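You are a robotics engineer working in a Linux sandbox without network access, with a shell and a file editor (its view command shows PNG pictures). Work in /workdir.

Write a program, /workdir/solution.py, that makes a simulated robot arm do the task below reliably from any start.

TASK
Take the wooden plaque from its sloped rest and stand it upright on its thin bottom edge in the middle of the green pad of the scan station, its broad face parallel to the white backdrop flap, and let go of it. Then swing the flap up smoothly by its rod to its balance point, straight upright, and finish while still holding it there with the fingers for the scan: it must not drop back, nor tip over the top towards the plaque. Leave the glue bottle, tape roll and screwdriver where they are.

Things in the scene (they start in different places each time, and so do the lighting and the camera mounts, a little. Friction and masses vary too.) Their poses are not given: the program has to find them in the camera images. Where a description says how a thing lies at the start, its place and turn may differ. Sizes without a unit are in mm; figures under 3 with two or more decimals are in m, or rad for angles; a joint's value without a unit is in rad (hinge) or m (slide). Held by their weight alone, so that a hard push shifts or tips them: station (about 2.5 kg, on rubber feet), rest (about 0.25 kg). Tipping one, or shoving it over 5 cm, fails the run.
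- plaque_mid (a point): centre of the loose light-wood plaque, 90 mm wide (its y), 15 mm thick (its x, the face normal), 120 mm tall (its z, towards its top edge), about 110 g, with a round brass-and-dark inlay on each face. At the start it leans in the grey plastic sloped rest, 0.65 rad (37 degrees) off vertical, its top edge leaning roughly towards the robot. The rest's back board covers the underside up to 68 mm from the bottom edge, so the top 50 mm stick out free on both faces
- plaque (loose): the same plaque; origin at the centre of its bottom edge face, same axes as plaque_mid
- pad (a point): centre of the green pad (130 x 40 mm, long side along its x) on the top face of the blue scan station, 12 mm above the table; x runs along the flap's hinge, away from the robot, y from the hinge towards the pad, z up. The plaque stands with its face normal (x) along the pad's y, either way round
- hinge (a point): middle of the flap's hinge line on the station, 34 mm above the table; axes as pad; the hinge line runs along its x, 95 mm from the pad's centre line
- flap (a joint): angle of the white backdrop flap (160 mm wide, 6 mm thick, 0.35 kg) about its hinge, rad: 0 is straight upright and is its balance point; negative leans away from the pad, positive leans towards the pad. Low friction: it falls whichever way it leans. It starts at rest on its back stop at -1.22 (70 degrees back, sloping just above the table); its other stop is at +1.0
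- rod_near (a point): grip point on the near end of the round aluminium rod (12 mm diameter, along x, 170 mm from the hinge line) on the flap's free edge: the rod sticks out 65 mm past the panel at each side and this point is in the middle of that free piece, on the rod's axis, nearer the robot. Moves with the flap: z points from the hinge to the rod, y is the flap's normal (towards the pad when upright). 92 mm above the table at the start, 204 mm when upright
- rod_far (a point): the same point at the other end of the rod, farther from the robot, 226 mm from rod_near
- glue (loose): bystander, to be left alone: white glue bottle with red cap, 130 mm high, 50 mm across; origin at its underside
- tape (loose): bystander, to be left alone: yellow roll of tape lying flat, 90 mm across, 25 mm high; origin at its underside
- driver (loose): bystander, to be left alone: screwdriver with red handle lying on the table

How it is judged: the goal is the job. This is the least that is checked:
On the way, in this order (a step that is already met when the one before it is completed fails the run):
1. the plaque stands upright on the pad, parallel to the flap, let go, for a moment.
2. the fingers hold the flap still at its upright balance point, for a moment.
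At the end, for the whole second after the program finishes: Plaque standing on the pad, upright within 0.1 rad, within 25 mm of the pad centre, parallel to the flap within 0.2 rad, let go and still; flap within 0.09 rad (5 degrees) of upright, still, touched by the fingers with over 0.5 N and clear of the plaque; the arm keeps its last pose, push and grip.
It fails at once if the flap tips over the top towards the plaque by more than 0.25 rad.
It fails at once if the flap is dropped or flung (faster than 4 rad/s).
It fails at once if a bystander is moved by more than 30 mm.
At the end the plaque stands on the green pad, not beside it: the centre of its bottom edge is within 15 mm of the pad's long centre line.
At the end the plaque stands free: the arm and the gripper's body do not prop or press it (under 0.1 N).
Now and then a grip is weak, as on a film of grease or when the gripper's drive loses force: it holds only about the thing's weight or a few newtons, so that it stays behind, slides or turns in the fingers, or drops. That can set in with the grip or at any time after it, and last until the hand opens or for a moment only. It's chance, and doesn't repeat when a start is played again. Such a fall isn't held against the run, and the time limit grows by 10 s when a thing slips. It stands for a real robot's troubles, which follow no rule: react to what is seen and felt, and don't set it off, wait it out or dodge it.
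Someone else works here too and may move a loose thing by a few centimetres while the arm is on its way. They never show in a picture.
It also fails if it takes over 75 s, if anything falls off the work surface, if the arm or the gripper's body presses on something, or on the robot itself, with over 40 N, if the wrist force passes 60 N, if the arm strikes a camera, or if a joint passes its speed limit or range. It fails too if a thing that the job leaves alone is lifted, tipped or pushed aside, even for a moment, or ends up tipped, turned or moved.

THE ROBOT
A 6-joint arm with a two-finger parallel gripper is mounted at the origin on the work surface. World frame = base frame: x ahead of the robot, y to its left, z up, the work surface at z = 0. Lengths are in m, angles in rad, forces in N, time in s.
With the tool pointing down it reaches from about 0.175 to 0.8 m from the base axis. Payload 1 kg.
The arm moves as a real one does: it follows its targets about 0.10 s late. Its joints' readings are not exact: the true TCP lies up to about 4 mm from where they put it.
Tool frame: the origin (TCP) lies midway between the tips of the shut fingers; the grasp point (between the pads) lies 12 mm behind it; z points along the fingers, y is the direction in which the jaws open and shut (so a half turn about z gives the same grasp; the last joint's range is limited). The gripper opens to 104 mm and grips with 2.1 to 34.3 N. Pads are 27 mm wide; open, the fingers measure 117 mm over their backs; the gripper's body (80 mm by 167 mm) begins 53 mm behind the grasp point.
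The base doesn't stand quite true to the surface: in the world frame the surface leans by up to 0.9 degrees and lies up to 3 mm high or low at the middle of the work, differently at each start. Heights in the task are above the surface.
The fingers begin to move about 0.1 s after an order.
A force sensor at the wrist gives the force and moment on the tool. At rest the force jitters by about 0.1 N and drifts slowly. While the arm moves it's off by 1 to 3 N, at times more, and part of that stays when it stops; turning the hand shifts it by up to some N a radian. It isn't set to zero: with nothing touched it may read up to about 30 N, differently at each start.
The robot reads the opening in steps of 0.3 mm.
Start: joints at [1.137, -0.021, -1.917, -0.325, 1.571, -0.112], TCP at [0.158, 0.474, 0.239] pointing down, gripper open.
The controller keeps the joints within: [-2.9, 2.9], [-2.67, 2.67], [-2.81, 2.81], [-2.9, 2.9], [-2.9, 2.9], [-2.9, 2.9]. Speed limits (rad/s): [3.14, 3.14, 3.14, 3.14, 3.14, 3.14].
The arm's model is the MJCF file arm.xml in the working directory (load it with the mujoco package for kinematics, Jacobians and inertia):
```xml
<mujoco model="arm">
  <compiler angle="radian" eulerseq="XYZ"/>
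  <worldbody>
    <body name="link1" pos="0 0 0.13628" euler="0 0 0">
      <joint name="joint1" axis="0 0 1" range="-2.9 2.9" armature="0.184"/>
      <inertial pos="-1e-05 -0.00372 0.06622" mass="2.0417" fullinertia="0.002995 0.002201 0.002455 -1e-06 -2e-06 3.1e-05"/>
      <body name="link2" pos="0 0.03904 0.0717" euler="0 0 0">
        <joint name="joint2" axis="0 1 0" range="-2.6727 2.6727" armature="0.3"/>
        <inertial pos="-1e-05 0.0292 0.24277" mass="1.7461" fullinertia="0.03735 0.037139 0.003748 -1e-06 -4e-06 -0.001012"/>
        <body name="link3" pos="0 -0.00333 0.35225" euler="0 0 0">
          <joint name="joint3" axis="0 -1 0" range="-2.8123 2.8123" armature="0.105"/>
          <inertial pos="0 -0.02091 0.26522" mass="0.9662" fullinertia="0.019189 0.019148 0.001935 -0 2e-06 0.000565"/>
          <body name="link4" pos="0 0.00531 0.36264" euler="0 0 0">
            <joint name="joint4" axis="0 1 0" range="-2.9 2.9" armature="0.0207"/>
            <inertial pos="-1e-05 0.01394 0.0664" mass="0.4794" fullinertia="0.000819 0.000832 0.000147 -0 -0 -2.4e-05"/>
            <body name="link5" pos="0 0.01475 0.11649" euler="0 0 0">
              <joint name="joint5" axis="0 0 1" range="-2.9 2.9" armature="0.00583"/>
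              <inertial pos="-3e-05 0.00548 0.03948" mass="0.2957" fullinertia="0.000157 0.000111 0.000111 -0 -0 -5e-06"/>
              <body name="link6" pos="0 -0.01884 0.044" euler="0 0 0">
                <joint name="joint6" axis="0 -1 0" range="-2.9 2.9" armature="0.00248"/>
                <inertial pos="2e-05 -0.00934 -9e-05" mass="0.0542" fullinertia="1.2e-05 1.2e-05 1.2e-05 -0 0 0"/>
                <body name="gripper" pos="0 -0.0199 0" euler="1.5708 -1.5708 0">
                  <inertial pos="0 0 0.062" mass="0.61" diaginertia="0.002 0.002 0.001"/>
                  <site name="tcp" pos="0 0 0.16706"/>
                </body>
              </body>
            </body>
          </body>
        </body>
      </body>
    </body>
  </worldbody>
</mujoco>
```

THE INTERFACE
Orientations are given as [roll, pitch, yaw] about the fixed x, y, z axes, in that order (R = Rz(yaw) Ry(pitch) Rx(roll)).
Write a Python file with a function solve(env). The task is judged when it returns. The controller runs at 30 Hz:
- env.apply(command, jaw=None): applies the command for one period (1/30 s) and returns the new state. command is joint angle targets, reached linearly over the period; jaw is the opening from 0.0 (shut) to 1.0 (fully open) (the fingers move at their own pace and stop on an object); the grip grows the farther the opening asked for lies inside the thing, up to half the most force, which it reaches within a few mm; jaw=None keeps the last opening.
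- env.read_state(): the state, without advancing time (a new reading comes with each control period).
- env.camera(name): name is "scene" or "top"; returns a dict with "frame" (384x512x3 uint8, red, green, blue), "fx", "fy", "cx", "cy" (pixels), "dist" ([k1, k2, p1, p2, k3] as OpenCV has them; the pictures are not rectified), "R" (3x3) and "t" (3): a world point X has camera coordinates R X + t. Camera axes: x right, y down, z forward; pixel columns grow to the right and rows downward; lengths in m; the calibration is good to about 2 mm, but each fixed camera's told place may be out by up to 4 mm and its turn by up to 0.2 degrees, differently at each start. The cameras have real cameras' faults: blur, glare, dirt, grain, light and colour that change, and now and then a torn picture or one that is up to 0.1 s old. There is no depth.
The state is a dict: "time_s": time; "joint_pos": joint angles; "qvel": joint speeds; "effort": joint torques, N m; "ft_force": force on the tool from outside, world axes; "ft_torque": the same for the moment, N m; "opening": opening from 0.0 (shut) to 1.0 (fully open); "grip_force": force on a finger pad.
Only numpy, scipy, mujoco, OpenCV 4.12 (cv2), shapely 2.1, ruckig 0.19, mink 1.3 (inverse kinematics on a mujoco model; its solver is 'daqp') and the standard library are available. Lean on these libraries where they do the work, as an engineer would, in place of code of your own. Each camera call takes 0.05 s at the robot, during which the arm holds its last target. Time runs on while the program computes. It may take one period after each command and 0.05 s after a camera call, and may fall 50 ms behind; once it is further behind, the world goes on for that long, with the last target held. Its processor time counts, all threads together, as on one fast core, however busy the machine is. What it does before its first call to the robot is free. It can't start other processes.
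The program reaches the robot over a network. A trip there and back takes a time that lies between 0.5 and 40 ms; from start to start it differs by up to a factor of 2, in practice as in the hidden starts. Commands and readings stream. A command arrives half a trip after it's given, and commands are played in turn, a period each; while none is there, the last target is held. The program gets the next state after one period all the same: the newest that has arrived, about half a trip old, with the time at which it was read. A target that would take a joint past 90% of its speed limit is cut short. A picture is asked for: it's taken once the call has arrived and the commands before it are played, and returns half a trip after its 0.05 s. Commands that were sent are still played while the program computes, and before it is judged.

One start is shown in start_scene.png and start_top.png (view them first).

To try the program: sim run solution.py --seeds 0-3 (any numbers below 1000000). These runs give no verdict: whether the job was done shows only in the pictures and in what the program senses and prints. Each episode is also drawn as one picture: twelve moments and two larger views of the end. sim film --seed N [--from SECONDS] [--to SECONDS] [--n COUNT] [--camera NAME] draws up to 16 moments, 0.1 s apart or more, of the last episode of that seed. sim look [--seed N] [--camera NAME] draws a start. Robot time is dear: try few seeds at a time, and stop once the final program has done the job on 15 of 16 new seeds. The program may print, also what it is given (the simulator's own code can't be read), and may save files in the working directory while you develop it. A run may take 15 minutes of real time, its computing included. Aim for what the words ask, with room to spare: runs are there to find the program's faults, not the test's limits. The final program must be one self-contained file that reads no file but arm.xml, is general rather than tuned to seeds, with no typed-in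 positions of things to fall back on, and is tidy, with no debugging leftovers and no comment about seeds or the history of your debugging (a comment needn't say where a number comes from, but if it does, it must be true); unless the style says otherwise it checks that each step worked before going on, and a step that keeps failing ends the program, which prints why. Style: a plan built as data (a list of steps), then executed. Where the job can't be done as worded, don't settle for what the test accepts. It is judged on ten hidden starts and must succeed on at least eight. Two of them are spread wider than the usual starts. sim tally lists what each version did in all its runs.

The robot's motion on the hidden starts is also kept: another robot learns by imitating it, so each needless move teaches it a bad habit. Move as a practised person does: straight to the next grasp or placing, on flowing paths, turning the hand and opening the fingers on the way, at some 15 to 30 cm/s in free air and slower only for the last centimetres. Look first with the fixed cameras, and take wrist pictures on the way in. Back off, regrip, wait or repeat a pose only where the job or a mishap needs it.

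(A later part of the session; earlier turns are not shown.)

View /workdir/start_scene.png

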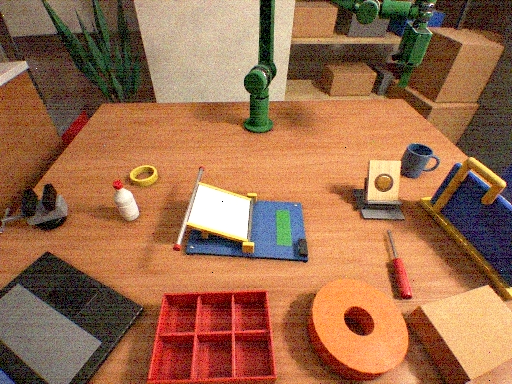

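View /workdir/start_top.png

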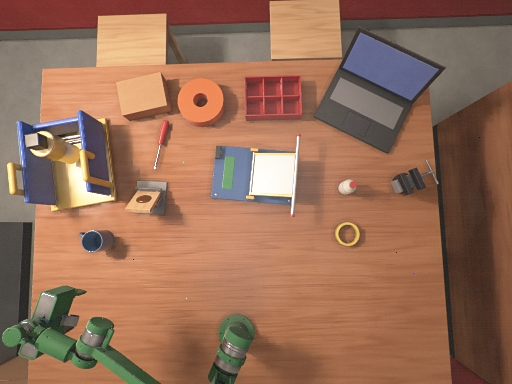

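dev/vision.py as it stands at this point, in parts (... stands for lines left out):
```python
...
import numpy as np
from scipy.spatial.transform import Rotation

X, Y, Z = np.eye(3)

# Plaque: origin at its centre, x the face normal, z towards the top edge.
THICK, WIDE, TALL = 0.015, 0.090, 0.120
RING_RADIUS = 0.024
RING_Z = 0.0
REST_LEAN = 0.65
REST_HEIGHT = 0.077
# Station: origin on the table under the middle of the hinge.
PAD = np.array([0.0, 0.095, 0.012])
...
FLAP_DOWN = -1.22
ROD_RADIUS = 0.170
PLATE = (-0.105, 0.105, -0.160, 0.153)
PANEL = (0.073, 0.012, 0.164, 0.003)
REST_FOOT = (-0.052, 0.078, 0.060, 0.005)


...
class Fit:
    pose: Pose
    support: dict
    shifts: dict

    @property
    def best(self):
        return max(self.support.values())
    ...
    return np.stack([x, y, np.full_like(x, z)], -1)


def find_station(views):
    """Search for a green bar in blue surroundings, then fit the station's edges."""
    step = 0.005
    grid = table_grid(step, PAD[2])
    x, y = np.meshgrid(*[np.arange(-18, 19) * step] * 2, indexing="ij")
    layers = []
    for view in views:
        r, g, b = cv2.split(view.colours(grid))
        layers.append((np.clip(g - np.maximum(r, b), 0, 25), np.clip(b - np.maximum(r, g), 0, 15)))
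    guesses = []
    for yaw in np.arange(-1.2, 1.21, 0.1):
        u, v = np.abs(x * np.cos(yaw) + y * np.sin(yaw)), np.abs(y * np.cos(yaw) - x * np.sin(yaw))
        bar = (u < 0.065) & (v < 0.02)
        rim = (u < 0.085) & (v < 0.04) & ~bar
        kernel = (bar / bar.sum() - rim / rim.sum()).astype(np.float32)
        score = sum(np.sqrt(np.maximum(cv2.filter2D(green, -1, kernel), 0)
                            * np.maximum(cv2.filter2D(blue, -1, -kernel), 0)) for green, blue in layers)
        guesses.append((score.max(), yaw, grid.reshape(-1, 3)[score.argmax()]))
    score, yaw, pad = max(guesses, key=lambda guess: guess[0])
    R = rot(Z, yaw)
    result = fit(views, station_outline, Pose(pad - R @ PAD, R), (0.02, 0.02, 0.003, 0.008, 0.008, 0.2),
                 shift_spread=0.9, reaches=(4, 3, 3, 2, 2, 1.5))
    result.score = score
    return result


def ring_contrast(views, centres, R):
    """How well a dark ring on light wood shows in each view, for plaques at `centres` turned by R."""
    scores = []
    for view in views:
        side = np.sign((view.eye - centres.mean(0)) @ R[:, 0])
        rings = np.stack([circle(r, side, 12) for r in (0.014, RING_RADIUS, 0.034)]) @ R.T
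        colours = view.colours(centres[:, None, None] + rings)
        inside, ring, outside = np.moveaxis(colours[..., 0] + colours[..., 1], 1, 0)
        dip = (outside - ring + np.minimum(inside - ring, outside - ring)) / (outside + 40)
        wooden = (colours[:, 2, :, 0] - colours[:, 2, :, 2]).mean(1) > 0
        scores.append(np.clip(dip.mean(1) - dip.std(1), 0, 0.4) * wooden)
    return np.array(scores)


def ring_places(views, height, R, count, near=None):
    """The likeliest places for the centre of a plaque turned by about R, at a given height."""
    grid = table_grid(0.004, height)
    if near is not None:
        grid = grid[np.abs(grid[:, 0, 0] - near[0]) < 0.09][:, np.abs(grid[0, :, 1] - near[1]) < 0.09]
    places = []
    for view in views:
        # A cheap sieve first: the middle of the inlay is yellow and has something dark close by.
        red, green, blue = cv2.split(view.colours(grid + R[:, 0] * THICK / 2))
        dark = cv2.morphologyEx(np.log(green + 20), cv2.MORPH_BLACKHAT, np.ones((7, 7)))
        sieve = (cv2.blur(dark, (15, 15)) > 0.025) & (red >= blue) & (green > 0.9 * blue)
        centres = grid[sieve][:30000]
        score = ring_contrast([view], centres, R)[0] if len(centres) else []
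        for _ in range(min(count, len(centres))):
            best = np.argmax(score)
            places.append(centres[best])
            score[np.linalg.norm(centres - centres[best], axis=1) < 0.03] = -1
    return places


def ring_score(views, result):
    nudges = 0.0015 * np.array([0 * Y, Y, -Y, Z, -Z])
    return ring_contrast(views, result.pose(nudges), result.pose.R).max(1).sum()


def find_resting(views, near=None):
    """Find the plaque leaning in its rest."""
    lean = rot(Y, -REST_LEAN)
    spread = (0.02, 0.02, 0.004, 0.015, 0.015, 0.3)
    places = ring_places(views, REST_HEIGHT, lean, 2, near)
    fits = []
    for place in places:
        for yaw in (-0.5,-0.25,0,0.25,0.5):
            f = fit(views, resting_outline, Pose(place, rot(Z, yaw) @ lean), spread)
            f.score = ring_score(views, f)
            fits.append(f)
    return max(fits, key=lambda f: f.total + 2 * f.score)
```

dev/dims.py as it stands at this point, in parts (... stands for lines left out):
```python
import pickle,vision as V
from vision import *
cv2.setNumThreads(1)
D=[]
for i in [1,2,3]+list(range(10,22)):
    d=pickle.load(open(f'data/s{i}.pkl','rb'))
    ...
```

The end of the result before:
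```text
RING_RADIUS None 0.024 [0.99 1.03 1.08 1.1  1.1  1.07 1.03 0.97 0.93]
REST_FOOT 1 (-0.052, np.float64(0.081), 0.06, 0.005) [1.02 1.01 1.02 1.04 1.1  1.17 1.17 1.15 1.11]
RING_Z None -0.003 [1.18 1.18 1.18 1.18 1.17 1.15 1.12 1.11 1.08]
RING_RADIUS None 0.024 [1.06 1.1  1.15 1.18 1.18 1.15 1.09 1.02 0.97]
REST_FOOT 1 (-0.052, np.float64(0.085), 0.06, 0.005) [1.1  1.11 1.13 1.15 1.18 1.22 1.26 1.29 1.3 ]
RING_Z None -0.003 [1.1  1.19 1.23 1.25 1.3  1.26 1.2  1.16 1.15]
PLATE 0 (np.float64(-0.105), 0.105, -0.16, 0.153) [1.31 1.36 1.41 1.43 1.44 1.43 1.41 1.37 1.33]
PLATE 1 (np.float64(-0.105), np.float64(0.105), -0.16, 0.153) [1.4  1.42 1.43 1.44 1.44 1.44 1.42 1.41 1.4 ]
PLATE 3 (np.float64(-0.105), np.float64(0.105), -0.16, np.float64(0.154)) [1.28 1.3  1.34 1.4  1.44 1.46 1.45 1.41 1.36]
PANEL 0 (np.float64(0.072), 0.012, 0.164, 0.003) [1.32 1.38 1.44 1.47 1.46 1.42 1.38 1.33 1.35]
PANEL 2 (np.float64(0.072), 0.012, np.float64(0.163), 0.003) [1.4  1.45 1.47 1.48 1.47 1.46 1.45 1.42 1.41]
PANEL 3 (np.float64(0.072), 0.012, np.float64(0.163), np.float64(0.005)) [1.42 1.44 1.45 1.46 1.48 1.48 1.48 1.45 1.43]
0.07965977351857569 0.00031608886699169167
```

```bash
cd /workdir; export OMP_NUM_THREADS=1 OPENBLAS_NUM_THREADS=1
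python - <<'E'
s=open('dev/vision.py').read()
s=s.replace("RING_Z = 0.0\n","RING_Z = -0.002\n").replace("REST_HEIGHT = 0.077","REST_HEIGHT = 0.079").replace("0.078, 0.060","0.086, 0.060").replace("0.153)","0.154)").replace("(0.073, 0.012, 0.164, 0.003)","(0.072, 0.012, 0.163, 0.004)")
s=s[:s.index('def find_station')]+'''def find_station(views):
    """Search for a green bar in blue surroundings, then fit the station's edges."""
    step = 0.006
    grid = table_grid(step, PAD[2])
    green, blue = 0, 0
    for view in views:
        r, g, b = cv2.split(view.colours(grid))
        green = green + np.clip(g - np.maximum(r, b), 0, 25)
        blue = blue + np.clip(b - np.maximum(r, g), 0, 15)
    x, y = np.meshgrid(*[np.arange(-15, 16) * step] * 2, indexing="ij")

    def response(yaw, window):
        u, v = np.abs(x * np.cos(yaw) + y * np.sin(yaw)), np.abs(y * np.cos(yaw) - x * np.sin(yaw))
        bar = (u < 0.065) & (v < 0.02)
        rim = (u < 0.085) & (v < 0.04) & ~bar
        kernel = (bar / bar.sum() - rim / rim.sum()).astype(np.float32)
        score = (np.maximum(cv2.filter2D(green[window], -1, kernel), 0)
                 * np.maximum(cv2.filter2D(blue[window], -1, -kernel), 0))
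        return score.max(), np.unravel_index(score.argmax(), score.shape), yaw

    _, cell, _ = max(response(yaw, np.s_[:, :]) for yaw in (-0.6, 0.0, 0.6))
    window = tuple(slice(max(i - 20, 0), i + 21) for i in cell)
    _, cell, yaw = max(response(yaw, window) for yaw in np.arange(-1.2, 1.21, 0.06))
    R = rot(Z, yaw)
    return fit(views, station_outline, Pose(grid[window][cell] - R @ PAD, R),
               (0.02, 0.02, 0.003, 0.008, 0.008, 0.2), shift_spread=0.9, reaches=(5, 4, 3, 2, 2, 1.5))


def ring_contrast(view, centres, R):
    """How well a dark ring on light wood shows, for plaques at `centres` turned by R."""
    side = np.sign((view.eye - centres.mean(0)) @ R[:, 0])
    rings = np.stack([circle(r, side, 12) for r in (0.014, RING_RADIUS, 0.034)]) @ R.T
    colours = view.colours(centres[:, None, None] + rings)
    inside, ring, outside = np.moveaxis(colours[..., 0] + colours[..., 1], 1, 0)
    dip = (outside + np.minimum(inside, outside) - 2 * ring) / (outside + 40)
    wooden = (colours[:, 2, :, 0] - colours[:, 2, :, 2]).mean(1) > 0
    return np.maximum(dip.mean(1) - dip.std(1), 0) * wooden


def ring_score(views, pose):
    nudged = pose(0.0015 * np.array([0 * Y, Y, -Y, Z, -Z]))
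    return sum(min(ring_contrast(view, nudged, pose.R).max(), 0.4) for view in views)


def ring_places(views, height, R, count):
    """The likeliest places for the centre of a plaque turned by about R, at about a given height."""
    grid = table_grid(0.004, height)
    places = []
    for view in views:
        # A cheap sieve first: the inlay is not blue and is darker than what lies around it.
        red, green, blue = cv2.split(view.colours(grid + R[:, 0] * THICK / 2))
        dark = cv2.blur(cv2.morphologyEx(np.log(green + 20), cv2.MORPH_BLACKHAT, np.ones((9, 9))), (15, 15))
        centres = grid[(dark > 0.025) & (green > 0.9 * blue) & (red > 0.9 * blue)][:30000]
        if not len(centres):
            continue
        score = ring_contrast(view, centres, R)
        for _ in range(count):
            place = centres[np.argmax(score)]
            score[np.linalg.norm(centres - place, axis=1) < 0.03] = -1
            # The other camera tells how far along this one's line of sight the ring lies.
            sight = (view.eye - place) / (view.eye - place)[2]
            rises = np.linspace(-0.016, 0.016, 17)
            line = place + rises[:, None] * sight
            both = sum(np.minimum(ring_contrast(v, line, R), 0.4) for v in views) - 2 * np.abs(rises)
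            places.append((both.max(), line[both.argmax()]))
    return [place for _, place in sorted(places, key=lambda entry: -entry[0])]


def fit_plaque(views, outline, guess, spread, **options):
    result = fit(views, outline, guess, spread, **options)
    result.ring = ring_score(views, result.pose)
    return result


def find_resting(views):
    """Find the plaque leaning in its rest."""
    lean = rot(Y, -REST_LEAN)
    spread = (0.02, 0.02, 0.004, 0.015, 0.015, 0.3)
    fits = []
    for place in ring_places(views, REST_HEIGHT, lean, 2):
        if any(np.linalg.norm(place - f.pose.p) < 0.015 and f.total > 0.8 for f in fits):
            break
        fits += [fit_plaque(views, resting_outline, Pose(place, rot(Z, yaw) @ lean), spread)
                 for yaw in (-0.55, -0.18, 0.18, 0.55)]
    return max(fits, key=lambda f: f.total + 2 * f.ring)
'''
s=s.replace("    shifts: dict\n","    shifts: dict\n    ring: float = 0.0\n").replace("X, Y, Z = np.eye(3)","cv2.setNumThreads(1)\nX, Y, Z = np.eye(3)")
open('dev/vision.py','w').write(s)
t=open('dev/t.py').read().replace('s.score','0').replace('p.score','p.ring');open('dev/t.py','w').write(t)
E
python dev/t.py
cat > dev/probe.py <<'E'
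import sys,pickle,os
sys.path.insert(0,'/workdir/dev')
from vision import *
import mujoco,mink
from scipy.spatial.transform import Slerp
DT=1/30
class Arm:
    def __init__(s,env):
        s.env=env;s.log=[]
        s.m=mujoco.MjModel.from_xml_path('arm.xml');s.c=mink.Configuration(s.m);s.task=mink.FrameTask('tcp','site',1.0,0.3)
        s.state=env.read_state();s.q=s.state['joint_pos'].copy();s.pose=s.fk(s.q);s.jaw=1.0;s.tag=''
    def fk(s,q):
        s.c.update(q);T=s.c.get_transform_frame_to_world('tcp','site');return Pose(T.translation().copy(),T.rotation().as_matrix())
    def go(s,pose):
        s.c.update(s.q);s.task.set_target(mink.SE3.from_rotation_and_translation(mink.SO3.from_matrix(pose.R),pose.p))
        for i in range(2): s.c.integrate_inplace(mink.solve_ik(s.c,[s.task],1.,'daqp',1e-6),1.)
        s.q=s.c.q.copy();s.pose=pose;s.state=s.env.apply(s.q,s.jaw)
        s.log.append(dict(s.state,tag=s.tag,cmd=pose.p,at=s.fk(s.state['joint_pos']).p,jaw=s.jaw,q=s.q))
    def move(s,legs,guard=None):
        P=[s.pose]+[l[0] for l in legs];T=[0]
        for a,(b,v) in zip(P,legs): T.append(T[-1]+max(np.linalg.norm(a.p-b.p)/v,Rotation.from_matrix(a.R.T@b.R).magnitude()/1.3,1e-3))
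        w=np.hanning(15)[1:-1];w/=w.sum();t=np.clip(np.arange(-12,T[-1]/DT+13)*DT,0,T[-1])
        q=Slerp(T,Rotation.from_matrix([p.R for p in P]))(t).as_quat()
        for i in range(1,len(q)): q[i]*=np.sign(q[i]@q[i-1])
        d=np.c_[np.array([np.interp(t,T,[p.p[k] for p in P]) for k in range(3)]).T,q]
        d=np.array([np.convolve(c,w,'valid') for c in d.T]).T
        for r in d:
            s.go(Pose(r[:3],Rotation.from_quat(r[3:]).as_matrix()))
            if guard and guard(): return True
    def wait(s,t):
        for i in range(round(t/DT)): s.go(s.pose)
def solve(env):
    shots={}
    def look(k):
        shots[k]={n:env.camera(n) for n in('scene','top')};return [View(n,c) for n,c in shots[k].items()]
    vs=look('start');st=find_station(vs)
    for v in vs:v.shift=st.shifts[v.name]
    pl=find_resting(vs).pose;S=st.pose
    a=Arm(env);print('t',a.state['time_s'])
    G=Pose(np.array([0,0,0.025]),np.array([Y,X,-Z]).T)
    g=pl@G;a.jaw=0.5;a.tag='pre'
    a.move([(g.shifted(pl.R[:,2]*0.07),.25)]);look('pre');a.tag='in'
    a.move([(g,.1)]);a.wait(.3);a.tag='close'
    for j in np.arange(.5,0.1,-0.02): a.jaw=j;a.wait(DT)
    a.jaw=0;a.wait(.4);look('closed');a.tag='carry'
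    goal=S@Pose(PAD+Z*.06,rot(Z,-np.pi/2))@G
    a.move([(g.shifted(pl.R[:,2]*.03),.1),(g.shifted(pl.R[:,2]*.08+Z*.02),.2),(goal.shifted(Z*.055),.25),(goal.shifted(Z*.015),.1)]);look('hover')
    a.tag='down';f0=a.state['ft_force'][2]
    a.move([(goal.shifted(-Z*.012),.025)],lambda:a.state['ft_force'][2]-f0>4)
    a.pose=Pose(a.log[-1]['at'],a.pose.R);a.tag='open';a.wait(.2)
    for j in np.arange(.1,.45,0.03): a.jaw=j;a.wait(DT)
    a.wait(.2);a.tag='torod'
    def rod(t): return Pose(S((flap_pose(t))([-.113,0,.17]))-Z*.012,goal.R)
    a.move([(a.pose.shifted(Z*.065),.15),(rod(-1.22).shifted(Z*.07),.28),(rod(-1.22),.12)]);a.wait(.2);look('rod');a.tag='close2'
    for j in np.arange(.44,0.09,-0.02): a.jaw=j;a.wait(DT)
    a.jaw=.09;a.wait(.4);a.tag='swing'
    a.move([(rod(t),.1) for t in np.linspace(-1.22,0,20)[1:]]);a.wait(.3);look('end')
    pickle.dump((a.log,shots,st.pose.p,st.pose.R,pl.p,pl.R),open('data/p%d.pkl'%os.getpid(),'wb'));print(os.getpid())
E
sim run dev/probe.py --seeds 0-1
```

```text
0 [ 0.5571 -0.1052  0.0038] -0.242 0.0 [0.73 0.66] [-0.2 -1.1 -0.4 -0.9] | [0.5035 0.3418 0.0861] 0.184 0.56 [0.57 0.54] 0.08 0.44
1 [ 0.53   -0.121  -0.0016] 0.222 0.0 [0.82 0.82] [-0.7  0.3 -1.2  0.9] | [0.4408 0.2147 0.0792] -0.023 0.70 [0.69 0.69] 0.08 0.28
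2 [ 0.5251 -0.1128 -0.0007] -0.202 0.0 [0.85 0.82] [ 0.1  0.1  0.1 -0.6] | [0.483  0.3186 0.0844] -0.271 0.70 [0.71 0.69] 0.08 0.39
3 [ 0.4825 -0.0478 -0.0006] 0.039 0.0 [0.67 0.75] [0.2 0.5 0.1 0.7] | [0.4066 0.3609 0.0792] -0.190 0.66 [0.74 0.68] 0.06 0.30
10 [ 0.5349 -0.1378  0.001 ] -0.174 0.0 [0.82 0.83] [0.4 0.  0.4 0.5] | [0.4281 0.2513 0.0846] 0.250 0.62 [0.67 0.63] 0.09 0.42
11 [ 0.5087 -0.2166 -0.0011] -0.235 0.0 [0.79 0.28] [-0.3  0.7 -0.2  0.4] | [0.4362 0.2118 0.0752] -0.208 0.60 [0.67 0.6 ] 0.08 0.19
12 [ 0.5856 -0.0732 -0.    ] -0.165 0.0 [0.77 0.72] [-0.3  0.2 -0.3  0. ] | [0.5215 0.2569 0.0766] -0.224 0.61 [0.77 0.69] 0.07 0.27
13 [ 0.5799 -0.1192  0.001 ] -0.119 0.0 [0.86 0.62] [-0.2 -0.3 -0.3 -0.3] | [0.4438 0.2782 0.0828] -0.299 0.60 [0.76 0.55] 0.07 0.44
14 [ 0.5301 -0.191   0.0012] 0.179 0.0 [0.84 0.76] [-0.1  0.2 -0.4  0.4] | [0.4439 0.2141 0.0797] 0.172 0.64 [0.72 0.68] 0.08 0.38
15 [ 0.5881 -0.0873 -0.001 ] -0.227 0.0 [0.73 0.72] [-0.4  0.5 -0.5  0.3] | [0.5075 0.2466 0.0822] -0.063 0.57 [0.77 0.58] 0.08 0.23
16 [ 0.5428 -0.0653  0.0002] -0.078 0.0 [0.63 0.71] [0.7 0.5 0.9 0.5] | [0.4773 0.2922 0.079 ] 0.257 0.58 [0.69 0.63] 0.08 0.41
17 [ 0.6014 -0.0952  0.0011] -0.065 0.0 [0.54 0.77] [-0.4  0.5 -0.9  0.8] | [0.478  0.3136 0.0827] 0.078 0.63 [0.56 0.55] 0.07 0.27
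18 [ 0.4571 -0.1497 -0.0001] -0.211 0.0 [0.78 0.67] [0.1 0.6 0.1 0.1] | [0.4361 0.219  0.0801] 0.092 0.57 [0.69 0.66] 0.07 0.24
19 [ 0.5569 -0.1432  0.0002] -0.216 0.0 [0.83 0.79] [-0.4 -0.2 -0.4 -0.6] | [0.4742 0.2229 0.081 ] 0.074 0.63 [0.65 0.44] 0.08 0.24
20 [ 0.5043 -0.0973  0.0001] 0.011 0.0 [0.7  0.74] [ 0.1  0.3 -0.   0.8] | [0.432  0.2638 0.0673] 0.383 0.40 [0.67 0.3 ] 0.08 0.36
21 [ 0.4893 -0.204   0.0035] -0.202 0.0 [0.45 0.8 ] [-0.7 -0.8 -0.8 -0.4] | [0.41   0.2189 0.0817] -0.159 0.69 [0.39 0.55] 0.08 0.25
seed 0: ran (17.77 s, 0.16 s of it while the program computed)
  peaks (forces smoothed over 0.04 s; joint_speed as a share of its limit): {'wrist_N': 16.76, 'joint_speed': 0.4}
  printed:
    t 0.2583
    5919
seed 1: ran (17.34 s, 0.19 s of it while the program computed)
  peaks (forces smoothed over 0.04 s; joint_speed as a share of its limit): {'wrist_N': 7.56, 'joint_speed': 0.49}
  printed:
    t 0.2917
    5922
seed 0 drawn, picture: /workdir/pics/film_18_0.png
seed 1 drawn, picture: /workdir/pics/film_18_1.png
2 run
```

View /workdir/pics/film_18_0.png

```bash
cd /workdir; python -c "import matplotlib" ; cat > dev/log.py <<'E'
import pickle,sys,numpy as np
np.set_printoptions(precision=1,suppress=True,linewidth=200,floatmode='fixed')
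L=pickle.load(open(sys.argv[1],'rb'))[0];f0=L[0]['ft_force']
for i,s in enumerate(L):
    if i%(2 if s['tag'] in('close','close2','down','open') else 6)==0: print('%5.2f %-6s'%(s['time_s'],s['tag']),s['cmd']*1e3,(s['at']-s['cmd'])*1e3,'F',s['ft_force']-f0,'jaw %.1f %.1f %.1f'%(s['jaw']*104,s['opening']*104,s['grip_force']))
E
python dev/log.py data/p5919.pkl; python dev/log.py data/p5922.pkl | grep -E 'close|down|open|swing'
```

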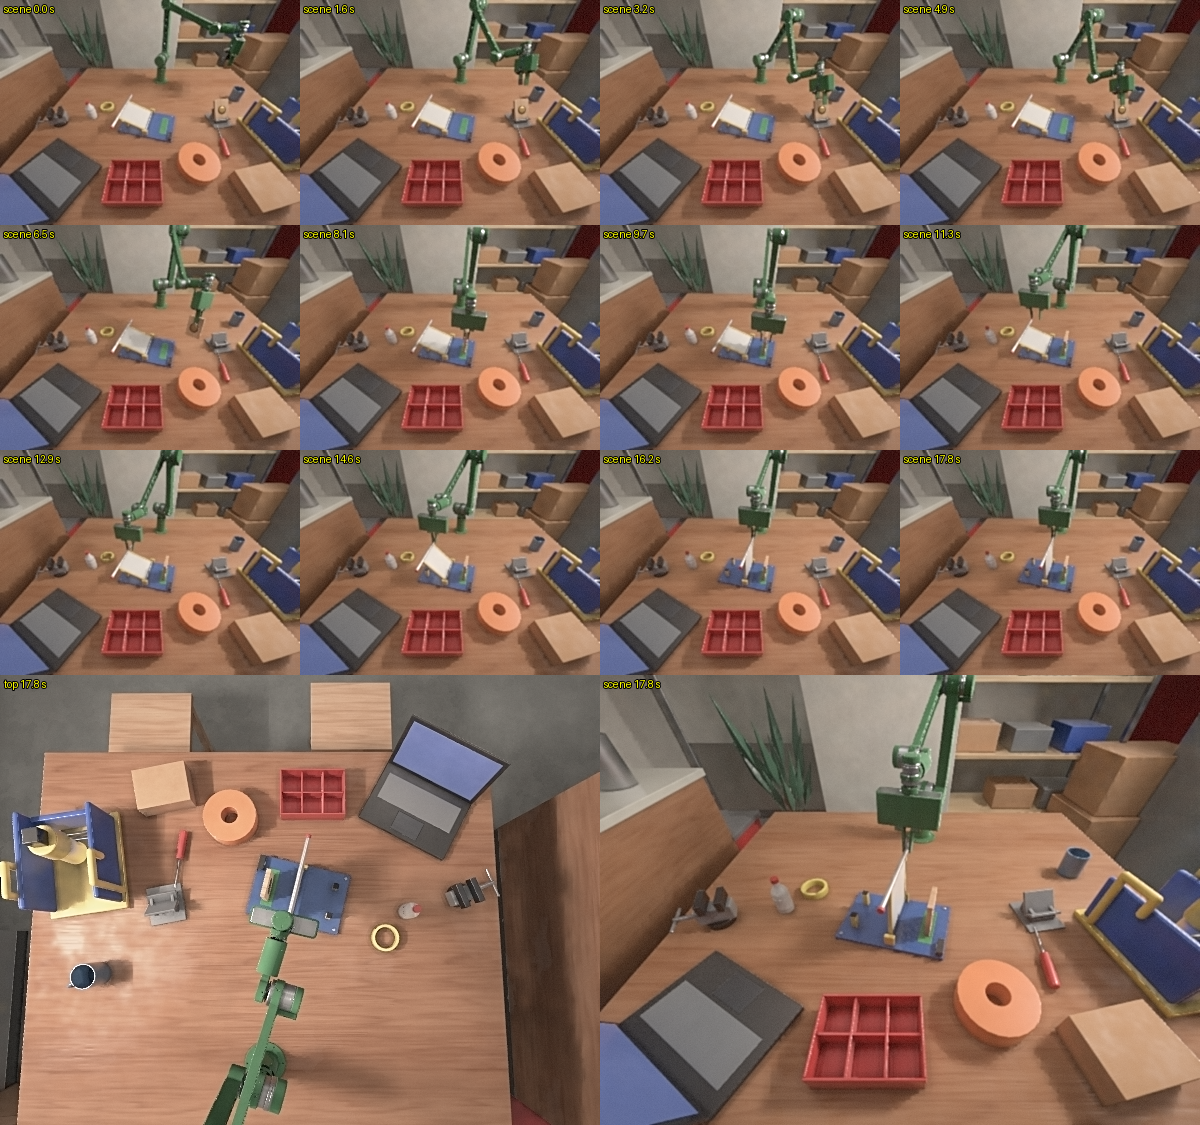

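```text
 0.29 pre    [156.4 473.9 237.0] [-0.0 -0.0 -0.0] F [0.0 0.0 0.0] jaw 52.0 103.9 0.0
 0.49 pre    [163.9 470.2 235.1] [-6.6  3.4  1.9] F [-0.5  0.5  0.2] jaw 52.0 77.4 0.0
 0.69 pre    [200.2 452.4 225.7] [-19.1  10.2   4.9] F [-1.5  0.8  0.1] jaw 52.0 52.5 0.0
 0.89 pre    [243.9 431.0 214.5] [-20.6  11.0   5.0] F [-1.3  0.3 -1.0] jaw 52.0 51.9 0.0
 1.09 pre    [287.6 409.5 203.2] [-20.5  11.1   6.3] F [-1.8  0.4  0.1] jaw 52.0 51.9 0.0
 1.29 pre    [331.3 388.1 191.9] [-20.3  11.3   6.3] F [-3.0 -0.0  0.1] jaw 52.0 51.9 0.0
 1.49 pre    [375.1 366.6 180.6] [-20.2  11.5   6.3] F [-2.4  0.8  0.1] jaw 52.0 51.9 0.0
 1.69 pre    [418.4 345.3 169.4] [-19.5  11.2   6.2] F [-3.4 -0.1 -0.6] jaw 52.0 51.9 0.0
 1.89 pre    [445.2 332.2 162.5] [-7.9  2.2  1.8] F [-2.3 -0.8 -0.5] jaw 52.0 51.9 0.0
 2.19 in     [447.3 331.1 162.0] [ 0.4 -0.9  0.0] F [-3.9  0.2 -0.9] jaw 52.0 51.9 0.0
 2.39 in     [450.4 331.7 157.7] [-3.2  1.0  3.2] F [-4.2  0.2 -0.8] jaw 52.0 51.9 0.0
 2.59 in     [461.1 333.8 143.3] [-5.9  0.1  7.1] F [-4.1  0.1 -0.4] jaw 52.0 51.9 0.0
 2.79 in     [472.9 336.0 127.4] [-5.9 -0.3  7.1] F [-3.7  0.3 -0.7] jaw 52.0 51.9 0.0
 2.99 in     [484.1 338.1 112.2] [-5.4 -0.2  6.4] F [-3.9 -0.3 -0.6] jaw 52.0 51.9 0.0
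 3.19 in     [488.6 339.0 106.2] [-1.4 -0.1  1.4] F [-3.7 -0.2 -0.5] jaw 52.0 51.9 0.0
 3.39 in     [488.7 339.0 106.1] [ 0.6 -0.8  0.1] F [-3.9  0.0 -0.3] jaw 52.0 51.9 0.0
 3.59 in     [488.7 339.0 106.1] [-0.3  0.5  0.1] F [-4.3  0.7 -0.6] jaw 52.0 51.9 0.0
 3.66 close  [488.7 339.0 106.1] [-0.2  0.4  0.1] F [-3.7 -0.3 -0.8] jaw 49.9 51.9 0.0
 3.73 close  [488.7 339.0 106.1] [-0.2  0.5  0.1] F [-4.0  0.0 -0.8] jaw 45.8 51.9 0.0
 3.79 close  [488.7 339.0 106.1] [-0.2  0.5  0.1] F [-3.9  0.0 -0.7] jaw 41.6 49.3 0.0
 3.86 close  [488.7 339.0 106.1] [-0.3  0.5  0.1] F [-4.0 -0.1 -0.5] jaw 37.4 45.7 0.0
 3.92 close  [488.7 339.0 106.1] [-0.3  0.5  0.1] F [-4.0  0.1 -0.7] jaw 33.3 41.5 0.0
 3.99 close  [488.7 339.0 106.1] [-0.3  0.5  0.0] F [-4.0  0.3 -0.6] jaw 29.1 37.4 0.0
 4.06 close  [488.7 339.0 106.1] [-0.3  0.5  0.1] F [-3.9  0.2 -0.5] jaw 25.0 33.2 0.0
 4.12 close  [488.7 339.0 106.1] [-0.3  0.5  0.1] F [-3.8 -0.0 -0.6] jaw 20.8 29.1 0.0
 4.19 close  [488.7 339.0 106.1] [-0.3  0.5  0.1] F [-3.9  0.1 -0.6] jaw 16.6 24.9 0.0
 4.26 close  [488.7 339.0 106.1] [-0.3  0.5  0.0] F [-3.7  0.1 -0.6] jaw 12.5 20.8 0.0
 4.33 close  [488.7 339.0 106.1] [-0.3  0.5  0.1] F [-4.4  0.0 -0.8] jaw 0.0 16.6 0.2
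 4.39 close  [488.7 339.0 106.1] [-0.2  0.5  0.0] F [-4.8 -0.2 -0.4] jaw 0.0 14.8 17.1
 4.46 close  [488.7 339.0 106.1] [-0.2  0.5  0.1] F [-4.1 -0.0 -0.5] jaw 0.0 14.8 17.1
 4.53 close  [488.7 339.0 106.1] [-0.2  0.5  0.0] F [-4.0  0.0 -0.5] jaw 0.0 14.8 17.1
 4.59 close  [488.7 339.0 106.1] [-0.2  0.5  0.0] F [-4.0 -0.1 -0.6] jaw 0.0 14.8 17.1
 4.66 close  [488.7 339.0 106.1] [-0.2  0.5  0.0] F [-3.9 -0.1 -0.5] jaw 0.0 14.8 17.1
 4.90 carry  [488.4 338.9 106.4] [ 0.0  0.5 -0.3] F [-4.0 -0.1 -0.6] jaw 0.0 14.8 17.1
 5.10 carry  [482.5 337.8 114.4] [ 4.2 -0.1 -6.4] F [-3.9  0.3 -2.3] jaw 0.0 14.8 17.1
 5.30 carry  [469.9 335.4 133.4] [  6.6   0.3 -10.9] F [-3.0  0.2 -2.6] jaw 0.0 14.8 17.1
 5.50 carry  [453.5 332.0 165.5] [  7.3   2.1 -16.5] F [-4.2 -0.2 -2.2] jaw 0.0 14.8 17.1
 5.70 carry  [448.9 313.9 186.4] [-1.4 13.2 -6.8] F [-4.0  0.7 -1.1] jaw 0.0 14.8 17.1
 5.90 carry  [464.5 272.8 184.3] [-9.0 22.0  1.4] F [-2.6 -0.6 -0.3] jaw 0.0 14.8 17.1
 6.10 carry  [482.0 229.5 180.0] [-10.3  21.4  -0.2] F [ 0.1  1.0 -0.2] jaw 0.0 14.8 17.1
 6.30 carry  [499.4 186.2 175.7] [-10.1  21.5  -0.2] F [ 0.9 -1.0 -0.3] jaw 0.0 14.8 17.1
 6.50 carry  [516.9 143.0 171.5] [-10.1  21.7  -0.2] F [ 2.4 -1.7 -0.8] jaw 0.0 14.8 17.1
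 6.70 carry  [534.3  99.7 167.2] [-9.8 22.0  1.4] F [ 6.3 -2.9  0.5] jaw 0.0 14.8 17.1
 6.90 carry  [551.8  56.4 162.9] [-9.7 22.1  1.5] F [ 5.7 -4.9  1.2] jaw 0.0 14.8 17.1
 7.10 carry  [569.1  13.7 158.5] [-9.3 21.8  1.8] F [ 6.9 -6.4 -0.0] jaw 0.0 14.8 17.1
 7.30 carry  [579.2 -11.4 147.6] [-4.4  6.2  6.5] F [  6.8 -11.3  -1.1] jaw 0.0 14.8 17.1
 7.50 carry  [579.9 -13.2 128.5] [-0.1 -0.5  9.8] F [ 7.0 -8.8 -0.6] jaw 0.0 14.8 17.1
 7.70 carry  [579.9 -13.2 116.9] [-0.1  1.0  3.9] F [ 6.7 -8.8 -1.9] jaw 0.0 14.8 17.1
 8.00 down   [579.9 -13.2 116.0] [0.2 1.3 0.3] F [ 6.7 -9.0 -1.2] jaw 0.0 14.8 17.1
 8.07 down   [579.9 -13.2 115.9] [0.3 1.1 0.4] F [ 6.8 -8.8 -1.1] jaw 0.0 14.8 17.1
 8.13 down   [579.9 -13.2 115.5] [0.2 0.8 0.6] F [ 6.8 -8.9 -1.3] jaw 0.0 14.8 17.1
 8.20 down   [579.9 -13.2 114.7] [0.2 0.5 1.2] F [ 6.7 -8.9 -1.1] jaw 0.0 14.8 17.1
 8.27 down   [579.9 -13.2 113.4] [0.2 0.3 1.7] F [ 6.6 -9.0 -1.1] jaw 0.0 14.8 17.1
 8.33 down   [579.9 -13.2 111.9] [0.1 0.2 2.1] F [ 6.7 -9.5 -0.7] jaw 0.0 14.8 17.1
 8.40 down   [579.9 -13.2 110.2] [0.1 0.1 2.3] F [ 6.5 -9.0 -0.9] jaw 0.0 14.8 17.1
 8.47 down   [579.9 -13.2 108.5] [0.0 0.1 2.3] F [ 6.6 -9.1 -1.2] jaw 0.0 14.8 17.1
 8.53 down   [579.9 -13.2 106.9] [-0.0  0.1  2.2] F [ 6.9 -8.6 -1.4] jaw 0.0 14.8 17.1
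 8.60 down   [579.9 -13.2 105.2] [-0.0  0.0  2.2] F [ 6.8 -9.3 -1.5] jaw 0.0 14.8 17.1
 8.67 down   [579.9 -13.2 103.5] [-0.0  0.0  2.2] F [ 6.5 -9.2 -1.5] jaw 0.0 14.8 17.1
 8.73 down   [579.9 -13.2 101.9] [-0.0 -0.0  2.2] F [ 7.1 -8.9 -1.1] jaw 0.0 14.8 17.1
 8.80 down   [579.9 -13.2 100.2] [ 0.0 -0.0  2.3] F [ 6.9 -8.9 -1.3] jaw 0.0 14.8 17.1
 8.87 down   [579.9 -13.2  98.5] [-0.0 -0.0  2.2] F [ 6.6 -8.9 -1.4] jaw 0.0 14.8 17.1
 8.93 down   [579.9 -13.2  96.9] [ 0.2 -0.1  2.5] F [ 5.7 -9.1  0.4] jaw 0.0 14.8 17.1
 9.00 open   [580.7 -13.3  99.4] [ 0.5  0.0 -0.0] F [ 5.4 -9.3  5.8] jaw 0.0 14.8 17.1
 9.07 open   [580.7 -13.3  99.4] [0.5 0.0 0.0] F [ 6.3 -9.4  3.7] jaw 0.0 14.8 17.1
 9.13 open   [580.7 -13.3  99.4] [ 0.4 -0.0  0.0] F [ 7.1 -9.3  2.7] jaw 0.0 14.8 17.1
 9.20 open   [580.7 -13.3  99.4] [ 0.3  0.0 -0.0] F [ 7.2 -9.3  2.7] jaw 10.4 14.8 17.1
 9.27 open   [580.7 -13.3  99.4] [ 0.3  0.0 -0.0] F [ 7.3 -9.2  2.9] jaw 16.6 14.8 17.1
 9.33 open   [580.7 -13.3  99.4] [0.3 0.0 0.0] F [ 7.3 -9.2  2.9] jaw 22.9 14.8 17.1
 9.40 open   [580.7 -13.3  99.4] [-0.8 -0.3 -0.9] F [ 6.1 -9.1 -0.3] jaw 29.1 17.8 0.0
 9.47 open   [580.7 -13.3  99.4] [-0.8 -0.4 -1.0] F [ 6.4 -9.3 -0.6] jaw 35.4 23.1 0.0
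 9.53 open   [580.7 -13.3  99.4] [-0.7 -0.1 -0.9] F [ 6.8 -9.2 -0.5] jaw 41.6 29.1 0.0
 9.60 open   [580.7 -13.3  99.4] [-0.6 -0.1 -0.8] F [ 6.9 -9.4  0.4] jaw 44.7 35.3 0.0
 9.67 open   [580.7 -13.3  99.4] [-0.6 -0.0 -0.8] F [ 6.6 -9.6  0.5] jaw 44.7 41.5 0.0
 9.73 open   [580.7 -13.3  99.4] [-0.6 -0.0 -0.8] F [ 6.9 -9.4  0.1] jaw 44.7 43.9 0.0
 9.80 torod  [580.7 -13.3  99.4] [-0.7 -0.0 -0.9] F [ 6.7 -9.3 -0.1] jaw 44.7 44.5 0.0
10.00 torod  [580.7 -13.3 104.5] [-1.2  0.0 -5.7] F [ 6.7 -9.2 -0.3] jaw 44.7 44.8 0.0
10.20 torod  [580.7 -13.3 129.4] [ -1.0   0.0 -14.3] F [ 6.3 -8.7 -0.9] jaw 44.7 44.8 0.0
10.40 torod  [577.2 -17.7 156.2] [  2.5   3.7 -11.6] F [ 6.8 -8.3  0.3] jaw 44.7 44.8 0.0
10.60 torod  [552.0 -50.2 162.6] [15.1 17.6  0.9] F [ 7.5 -9.0  0.6] jaw 44.7 44.8 0.0
10.80 torod  [517.6 -94.3 160.6] [16.7 20.0  2.2] F [ 6.1 -9.9  0.2] jaw 44.7 44.8 0.0
11.00 torod  [ 483.2 -138.4  158.5] [16.7 19.8  2.2] F [ 6.8 -9.1 -0.5] jaw 44.7 44.8 0.0
11.20 torod  [ 448.8 -182.5  156.5] [16.7 19.8  2.2] F [ 5.9 -8.2 -0.6] jaw 44.7 44.8 0.0
11.40 torod  [ 418.1 -222.0  152.1] [13.6 15.5  4.2] F [ 6.8 -9.5 -0.3] jaw 44.7 44.8 0.0
11.60 torod  [ 409.3 -233.3  133.7] [ 1.8 -0.4 12.3] F [ 6.0 -9.5  0.8] jaw 44.7 44.8 0.0
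11.80 torod  [ 409.2 -233.4  109.7] [-0.2 -2.1 13.0] F [ 6.7 -9.0  0.2] jaw 44.7 44.8 0.0
12.00 torod  [ 409.2 -233.4   89.2] [ 0.7 -0.3 10.2] F [ 6.9 -9.5 -0.5] jaw 44.7 44.8 0.0
12.20 torod  [ 409.2 -233.4   84.1] [ 0.2 -0.3  2.1] F [ 6.7 -9.1 -0.0] jaw 44.7 44.8 0.0
12.40 torod  [ 409.2 -233.4   84.1] [ 0.4 -0.0  0.6] F [ 6.2 -9.0  0.2] jaw 44.7 44.8 0.0
12.57 close2 [ 409.2 -233.4   84.1] [0.3 0.2 0.3] F [ 6.9 -8.8  0.1] jaw 45.8 44.8 0.0
12.63 close2 [ 409.2 -233.4   84.1] [0.3 0.2 0.2] F [ 6.8 -8.8  0.3] jaw 41.6 44.8 0.0
12.70 close2 [ 409.2 -233.4   84.1] [0.2 0.2 0.1] F [ 6.9 -8.9  0.1] jaw 37.4 44.5 0.0
12.77 close2 [ 409.2 -233.4   84.1] [0.2 0.2 0.1] F [ 6.9 -8.9  0.2] jaw 33.3 41.2 0.0
12.83 close2 [ 409.2 -233.4   84.1] [0.2 0.2 0.1] F [ 7.0 -8.8  0.2] jaw 29.1 37.4 0.0
12.90 close2 [ 409.2 -233.4   84.1] [0.1 0.2 0.0] F [ 7.0 -8.8  0.2] jaw 25.0 33.2 0.0
12.97 close2 [ 409.2 -233.4   84.1] [0.1 0.2 0.0] F [ 7.0 -9.0  0.3] jaw 20.8 29.1 0.0
13.03 close2 [ 409.2 -233.4   84.1] [0.1 0.1 0.0] F [ 7.0 -8.9  0.2] jaw 16.6 24.9 0.0
13.10 close2 [ 409.2 -233.4   84.1] [0.1 0.2 0.0] F [ 7.0 -8.9  0.1] jaw 12.5 20.8 0.0
13.17 close2 [ 409.2 -233.4   84.1] [-0.4 -0.7  0.1] F [ 7.0 -8.6  0.5] jaw 9.4 16.6 0.8
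13.23 close2 [ 409.2 -233.4   84.1] [-1.5 -2.7  0.1] F [  6.1 -10.5   0.0] jaw 9.4 12.5 0.0
13.30 close2 [ 409.2 -233.4   84.1] [-1.6 -2.8 -0.0] F [  5.8 -10.1  -0.1] jaw 9.4 11.6 17.2
13.37 close2 [ 409.2 -233.4   84.1] [-1.6 -2.8  0.0] F [  5.7 -10.0   0.2] jaw 9.4 11.6 17.2
13.43 close2 [ 409.2 -233.4   84.1] [-1.6 -2.8  0.1] F [  5.6 -10.0   0.2] jaw 9.4 11.6 17.1
13.50 close2 [ 409.2 -233.4   84.1] [-1.6 -2.8  0.0] F [  5.7 -10.1   0.1] jaw 9.4 11.6 17.1
13.70 swing  [ 409.3 -233.0   85.1] [-1.7 -3.2 -0.9] F [  5.8 -10.0   0.1] jaw 9.4 11.6 17.1
13.90 swing  [ 410.5 -228.2   96.5] [-2.5 -6.0 -7.2] F [  9.0 -14.3  -2.1] jaw 9.4 11.6 17.1
14.10 swing  [ 412.8 -219.2  114.0] [-3.0 -8.2 -8.4] F [  8.0 -14.1  -0.2] jaw 9.4 11.6 17.1
14.30 swing  [ 415.5 -208.2  130.4] [-3.2 -9.7 -7.6] F [  7.6 -14.5  -0.1] jaw 9.4 11.6 17.1
14.50 swing  [ 418.7 -195.4  145.4] [ -3.5 -11.3  -6.5] F [  6.8 -14.5   1.5] jaw 9.4 11.6 17.1
14.70 swing  [ 422.3 -181.0  158.7] [ -3.7 -12.9  -5.3] F [  5.2 -15.3   2.4] jaw 9.4 11.6 17.2
14.90 swing  [ 426.2 -165.2  170.2] [ -4.0 -14.5  -3.8] F [  2.9 -15.7   4.4] jaw 9.4 11.6 17.1
15.10 swing  [ 430.4 -148.1  179.8] [ -4.2 -16.1  -2.1] F [ -0.0 -14.7   8.2] jaw 9.4 11.6 17.1
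15.30 swing  [ 434.8 -130.1  187.1] [ -3.9 -16.3  -0.8] F [ -2.2 -13.6  10.3] jaw 9.4 11.6 17.1
15.50 swing  [ 439.5 -111.4  192.3] [ -3.6 -15.8   0.5] F [ -3.5 -11.9  12.2] jaw 9.4 11.6 17.1
15.70 swing  [444.2 -92.3 195.1] [ -3.0 -14.1   1.6] F [-4.4 -9.3 13.5] jaw 9.4 11.6 17.1
15.90 swing  [447.3 -79.8 196.0] [-1.4 -7.4  2.0] F [ 1.5 -8.6  7.7] jaw 9.4 11.6 17.1
16.10 swing  [447.6 -78.6 196.0] [-0.3 -2.6  1.9] F [ 3.6 -9.3  6.1] jaw 9.4 11.6 17.1
16.30 swing  [447.6 -78.6 196.0] [-0.3 -2.5  1.9] F [ 3.3 -9.5  6.0] jaw 9.4 11.6 17.1
 3.77 close  [425.7 215.1  99.2] [-0.4  0.8  0.1] F [-2.4  1.9  1.4] jaw 49.9 51.9 0.0
 3.83 close  [425.7 215.1  99.2] [-0.4  0.7  0.0] F [-2.3  1.5  1.4] jaw 45.8 51.9 0.0
 3.90 close  [425.7 215.1  99.2] [-0.4  0.8  0.1] F [-2.5  1.6  1.9] jaw 41.6 49.3 0.0
 3.97 close  [425.7 215.1  99.2] [-0.4  0.8  0.1] F [-2.3  1.5  1.9] jaw 37.4 45.7 0.0
 4.03 close  [425.7 215.1  99.2] [-0.4  0.8  0.0] F [-2.5  1.6  1.9] jaw 33.3 41.5 0.0
 4.10 close  [425.7 215.1  99.2] [-0.4  0.8  0.0] F [-2.5  1.8  1.6] jaw 29.1 37.4 0.0
 4.17 close  [425.7 215.1  99.2] [-0.4  0.8 -0.0] F [-2.5  1.6  1.7] jaw 25.0 33.2 0.0
 4.23 close  [425.7 215.1  99.2] [-0.4  0.8 -0.0] F [-2.4  1.5  1.8] jaw 20.8 29.1 0.0
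 4.30 close  [425.7 215.1  99.2] [-0.4  0.8  0.0] F [-2.5  1.7  1.8] jaw 16.6 24.9 0.0
 4.37 close  [425.7 215.1  99.2] [-0.4  0.8 -0.0] F [-2.5  1.6  1.7] jaw 12.5 20.8 0.0
 4.43 close  [425.7 215.1  99.2] [-0.1  0.8  0.4] F [-1.6  1.4  3.0] jaw 0.0 16.6 0.7
 4.50 close  [425.7 215.1  99.2] [0.3 0.8 0.9] F [-2.7  0.8  4.2] jaw 0.0 15.1 17.0
 4.57 close  [425.7 215.1  99.2] [0.3 0.8 0.9] F [-3.4  1.0  4.2] jaw 0.0 15.1 17.0
 4.63 close  [425.7 215.1  99.2] [0.3 0.8 0.9] F [-3.1  0.9  4.1] jaw 0.0 15.1 17.0
 4.70 close  [425.7 215.1  99.2] [0.3 0.8 0.9] F [-3.2  0.8  4.4] jaw 0.0 15.1 17.0
 4.77 close  [425.7 215.1  99.2] [0.3 0.8 0.9] F [-3.2  1.0  4.7] jaw 0.0 15.1 17.0
 7.63 down   [509.2 -29.0 111.1] [0.1 0.0 0.2] F [-5.7 -0.4 -1.3] jaw 0.0 14.8 17.1
 7.70 down   [509.2 -29.0 111.0] [ 0.2 -0.0  0.4] F [-5.6 -0.6 -1.2] jaw 0.0 14.8 17.1
 7.77 down   [509.2 -29.0 110.6] [ 0.1 -0.0  0.6] F [-5.6 -0.6 -1.0] jaw 0.0 14.8 17.1
 7.83 down   [509.2 -29.0 109.8] [ 0.1 -0.0  1.1] F [-5.7 -0.5 -1.0] jaw 0.0 14.8 17.1
 7.90 down   [509.2 -29.0 108.5] [0.1 0.0 1.7] F [-5.5 -0.7 -1.1] jaw 0.0 14.8 17.1
 7.97 down   [509.2 -29.0 107.0] [0.1 0.0 2.1] F [-5.0 -0.9 -1.0] jaw 0.0 14.8 17.1
 8.03 down   [509.2 -29.0 105.3] [0.0 0.0 2.2] F [-5.6 -0.5 -1.0] jaw 0.0 14.8 17.1
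 8.10 down   [509.2 -29.0 103.6] [0.0 0.0 2.3] F [-5.6 -0.6 -0.9] jaw 0.0 14.8 17.1
 8.17 down   [509.2 -29.0 102.0] [-0.0  0.0  2.2] F [-5.2 -0.6 -1.2] jaw 0.0 14.8 17.1
 8.23 down   [509.2 -29.0 100.3] [-0.0  0.1  2.2] F [-5.6 -0.2 -1.5] jaw 0.0 14.8 17.1
 8.30 down   [509.2 -29.0  98.6] [-0.0  0.1  2.2] F [-5.7 -0.7 -0.9] jaw 0.0 14.8 17.1
 8.37 down   [509.2 -29.0  97.0] [-0.0  0.1  2.2] F [-5.8 -0.8 -0.9] jaw 0.0 14.8 17.1
 8.43 down   [509.2 -29.0  95.3] [0.0 0.0 2.3] F [-5.5 -0.5 -1.5] jaw 0.0 14.8 17.1
 8.50 down   [509.2 -29.0  93.6] [0.2 0.1 2.4] F [-5.8 -0.2  1.7] jaw 0.0 14.8 17.1
 8.57 open   [509.9 -29.1  95.9] [ 0.5  0.0 -0.1] F [-7.0 -0.6  5.0] jaw 0.0 14.8 17.1
 8.63 open   [509.9 -29.1  95.9] [ 0.6  0.0 -0.1] F [-6.2 -0.6  4.7] jaw 0.0 14.8 17.1
 8.70 open   [509.9 -29.1  95.9] [ 0.6 -0.1 -0.0] F [-5.0 -0.8  3.3] jaw 0.0 14.8 17.1
 8.77 open   [509.9 -29.1  95.9] [ 0.5 -0.1 -0.1] F [-4.5 -0.7  3.3] jaw 10.4 14.8 17.1
 8.83 open   [509.9 -29.1  95.9] [ 0.5 -0.1 -0.1] F [-4.7 -0.7  3.4] jaw 16.6 14.8 17.1
 8.90 open   [509.9 -29.1  95.9] [ 0.4 -0.1 -0.1] F [-4.6 -0.7  3.3] jaw 22.9 14.8 17.1
 8.97 open   [509.9 -29.1  95.9] [-0.8  0.2 -1.1] F [-5.7 -0.6 -0.5] jaw 29.1 17.8 0.0
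 9.03 open   [509.9 -29.1  95.9] [-0.8  0.2 -1.1] F [-5.5 -0.8 -0.7] jaw 35.4 23.1 0.0
 9.10 open   [509.9 -29.1  95.9] [-0.8  0.2 -1.1] F [-5.5 -0.9 -0.4] jaw 41.6 29.1 0.0
 9.17 open   [509.9 -29.1  95.9] [-0.8  0.2 -1.1] F [-5.4 -0.9  0.0] jaw 44.7 35.3 0.0
 9.23 open   [509.9 -29.1  95.9] [-0.7  0.2 -1.0] F [-5.2 -0.7  0.4] jaw 44.7 41.5 0.0
 9.30 open   [509.9 -29.1  95.9] [-0.7  0.2 -0.9] F [-5.3 -0.4  0.3] jaw 44.7 43.9 0.0
12.14 close2 [ 455.1 -302.3   77.6] [ 0.0 -0.2  0.2] F [-5.5 -0.9  0.0] jaw 45.8 44.8 0.0
12.21 close2 [ 455.1 -302.3   77.6] [ 0.0 -0.2  0.2] F [-5.4 -0.8  0.1] jaw 41.6 44.8 0.0
12.28 close2 [ 455.1 -302.3   77.6] [-0.0 -0.2  0.1] F [-5.4 -0.9  0.1] jaw 37.4 44.5 0.0
12.34 close2 [ 455.1 -302.3   77.6] [-0.1 -0.2  0.1] F [-5.4 -1.0  0.1] jaw 33.3 41.2 0.0
12.41 close2 [ 455.1 -302.3   77.6] [-0.1 -0.2  0.0] F [-5.6 -1.0  0.3] jaw 29.1 37.4 0.0
12.47 close2 [ 455.1 -302.3   77.6] [-0.1 -0.1  0.0] F [-5.5 -0.9  0.3] jaw 25.0 33.2 0.0
12.54 close2 [ 455.1 -302.3   77.6] [-0.1 -0.1  0.0] F [-5.6 -0.9  0.3] jaw 20.8 29.1 0.0
12.61 close2 [ 455.1 -302.3   77.6] [-0.0 -0.1  0.0] F [-5.5 -0.7  0.4] jaw 16.6 24.9 0.0
12.68 close2 [ 455.1 -302.3   77.6] [-0.0 -0.1  0.0] F [-5.5 -0.7  0.5] jaw 12.5 20.8 0.0
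12.74 close2 [ 455.1 -302.3   77.6] [-0.1 -0.8  0.3] F [-2.9 -3.4 -0.5] jaw 9.4 16.6 1.4
12.81 close2 [ 455.1 -302.3   77.6] [ 0.3 -2.3  1.4] F [-1.9 -5.9  0.5] jaw 9.4 12.5 3.0
12.88 close2 [ 455.1 -302.3   77.6] [ 0.4 -2.6  1.6] F [-1.8 -5.8  0.1] jaw 9.4 11.6 17.1
12.94 close2 [ 455.1 -302.3   77.6] [ 0.4 -2.6  1.6] F [-1.5 -6.0 -0.0] jaw 9.4 11.6 17.1
13.01 close2 [ 455.1 -302.3   77.6] [ 0.4 -2.6  1.6] F [-1.6 -6.1 -0.0] jaw 9.4 11.6 17.1
13.07 close2 [ 455.1 -302.3   77.6] [ 0.4 -2.6  1.6] F [-1.6 -5.9  0.0] jaw 9.4 11.6 17.1
13.14 swing  [ 455.1 -302.3   77.6] [ 0.4 -2.6  1.6] F [-1.6 -6.0  0.1] jaw 9.4 11.6 17.1
13.34 swing  [ 454.8 -301.0   80.7] [ 0.6 -3.7 -1.4] F [-0.4 -6.7 -0.1] jaw 9.4 11.6 17.1
13.54 swing  [ 453.3 -294.4   95.8] [ 1.5 -6.7 -7.0] F [-0.9 -5.1 -1.4] jaw 9.4 11.6 17.1
13.74 swing  [ 451.1 -284.8  113.2] [ 2.1 -7.9 -6.8] F [-0.5 -5.0 -0.5] jaw 9.4 11.6 17.1
13.94 swing  [ 448.5 -273.2  129.2] [ 2.5 -8.8 -5.8] F [-0.9 -4.5 -0.1] jaw 9.4 11.6 17.1
14.14 swing  [ 445.5 -259.8  143.8] [ 3.0 -9.7 -4.5] F [-0.8 -4.3  1.1] jaw 9.4 11.6 17.1
14.34 swing  [ 442.1 -244.9  156.6] [  3.4 -10.6  -3.2] F [-1.1 -4.6  1.6] jaw 9.4 11.6 17.1
14.54 swing  [ 438.4 -228.6  167.5] [  3.8 -11.4  -1.8] F [-0.9 -3.8  2.2] jaw 9.4 11.6 17.1
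14.74 swing  [ 434.5 -211.2  176.4] [  4.2 -12.0  -0.2] F [-1.4 -4.3  3.7] jaw 9.4 11.6 17.1
14.94 swing  [ 430.4 -192.9  183.2] [  4.5 -12.6   1.3] F [-2.6 -4.6  5.0] jaw 9.4 11.6 17.2
15.14 swing  [ 426.1 -173.9  187.7] [  4.4 -11.7   2.0] F [-2.6 -3.3  5.7] jaw 9.4 11.6 17.2
15.34 swing  [ 421.9 -155.5  189.9] [ 4.1 -9.9  2.3] F [-1.9 -2.5  4.7] jaw 9.4 11.6 17.2
15.54 swing  [ 420.1 -147.6  190.4] [ 2.5 -2.3  2.2] F [-4.3 -1.0  5.2] jaw 9.4 11.6 17.2
15.74 swing  [ 420.1 -147.4  190.4] [1.9 0.1 2.1] F [-3.2 -1.2  4.9] jaw 9.4 11.6 17.2
15.94 swing  [ 420.1 -147.4  190.4] [1.9 0.1 2.1] F [-3.0 -1.3  5.0] jaw 9.4 11.6 17.2
Traceback (most recent call last):
  File "<string>", line 1, in <module>
    import matplotlib
ModuleNotFoundError: No module named 'matplotlib'
```

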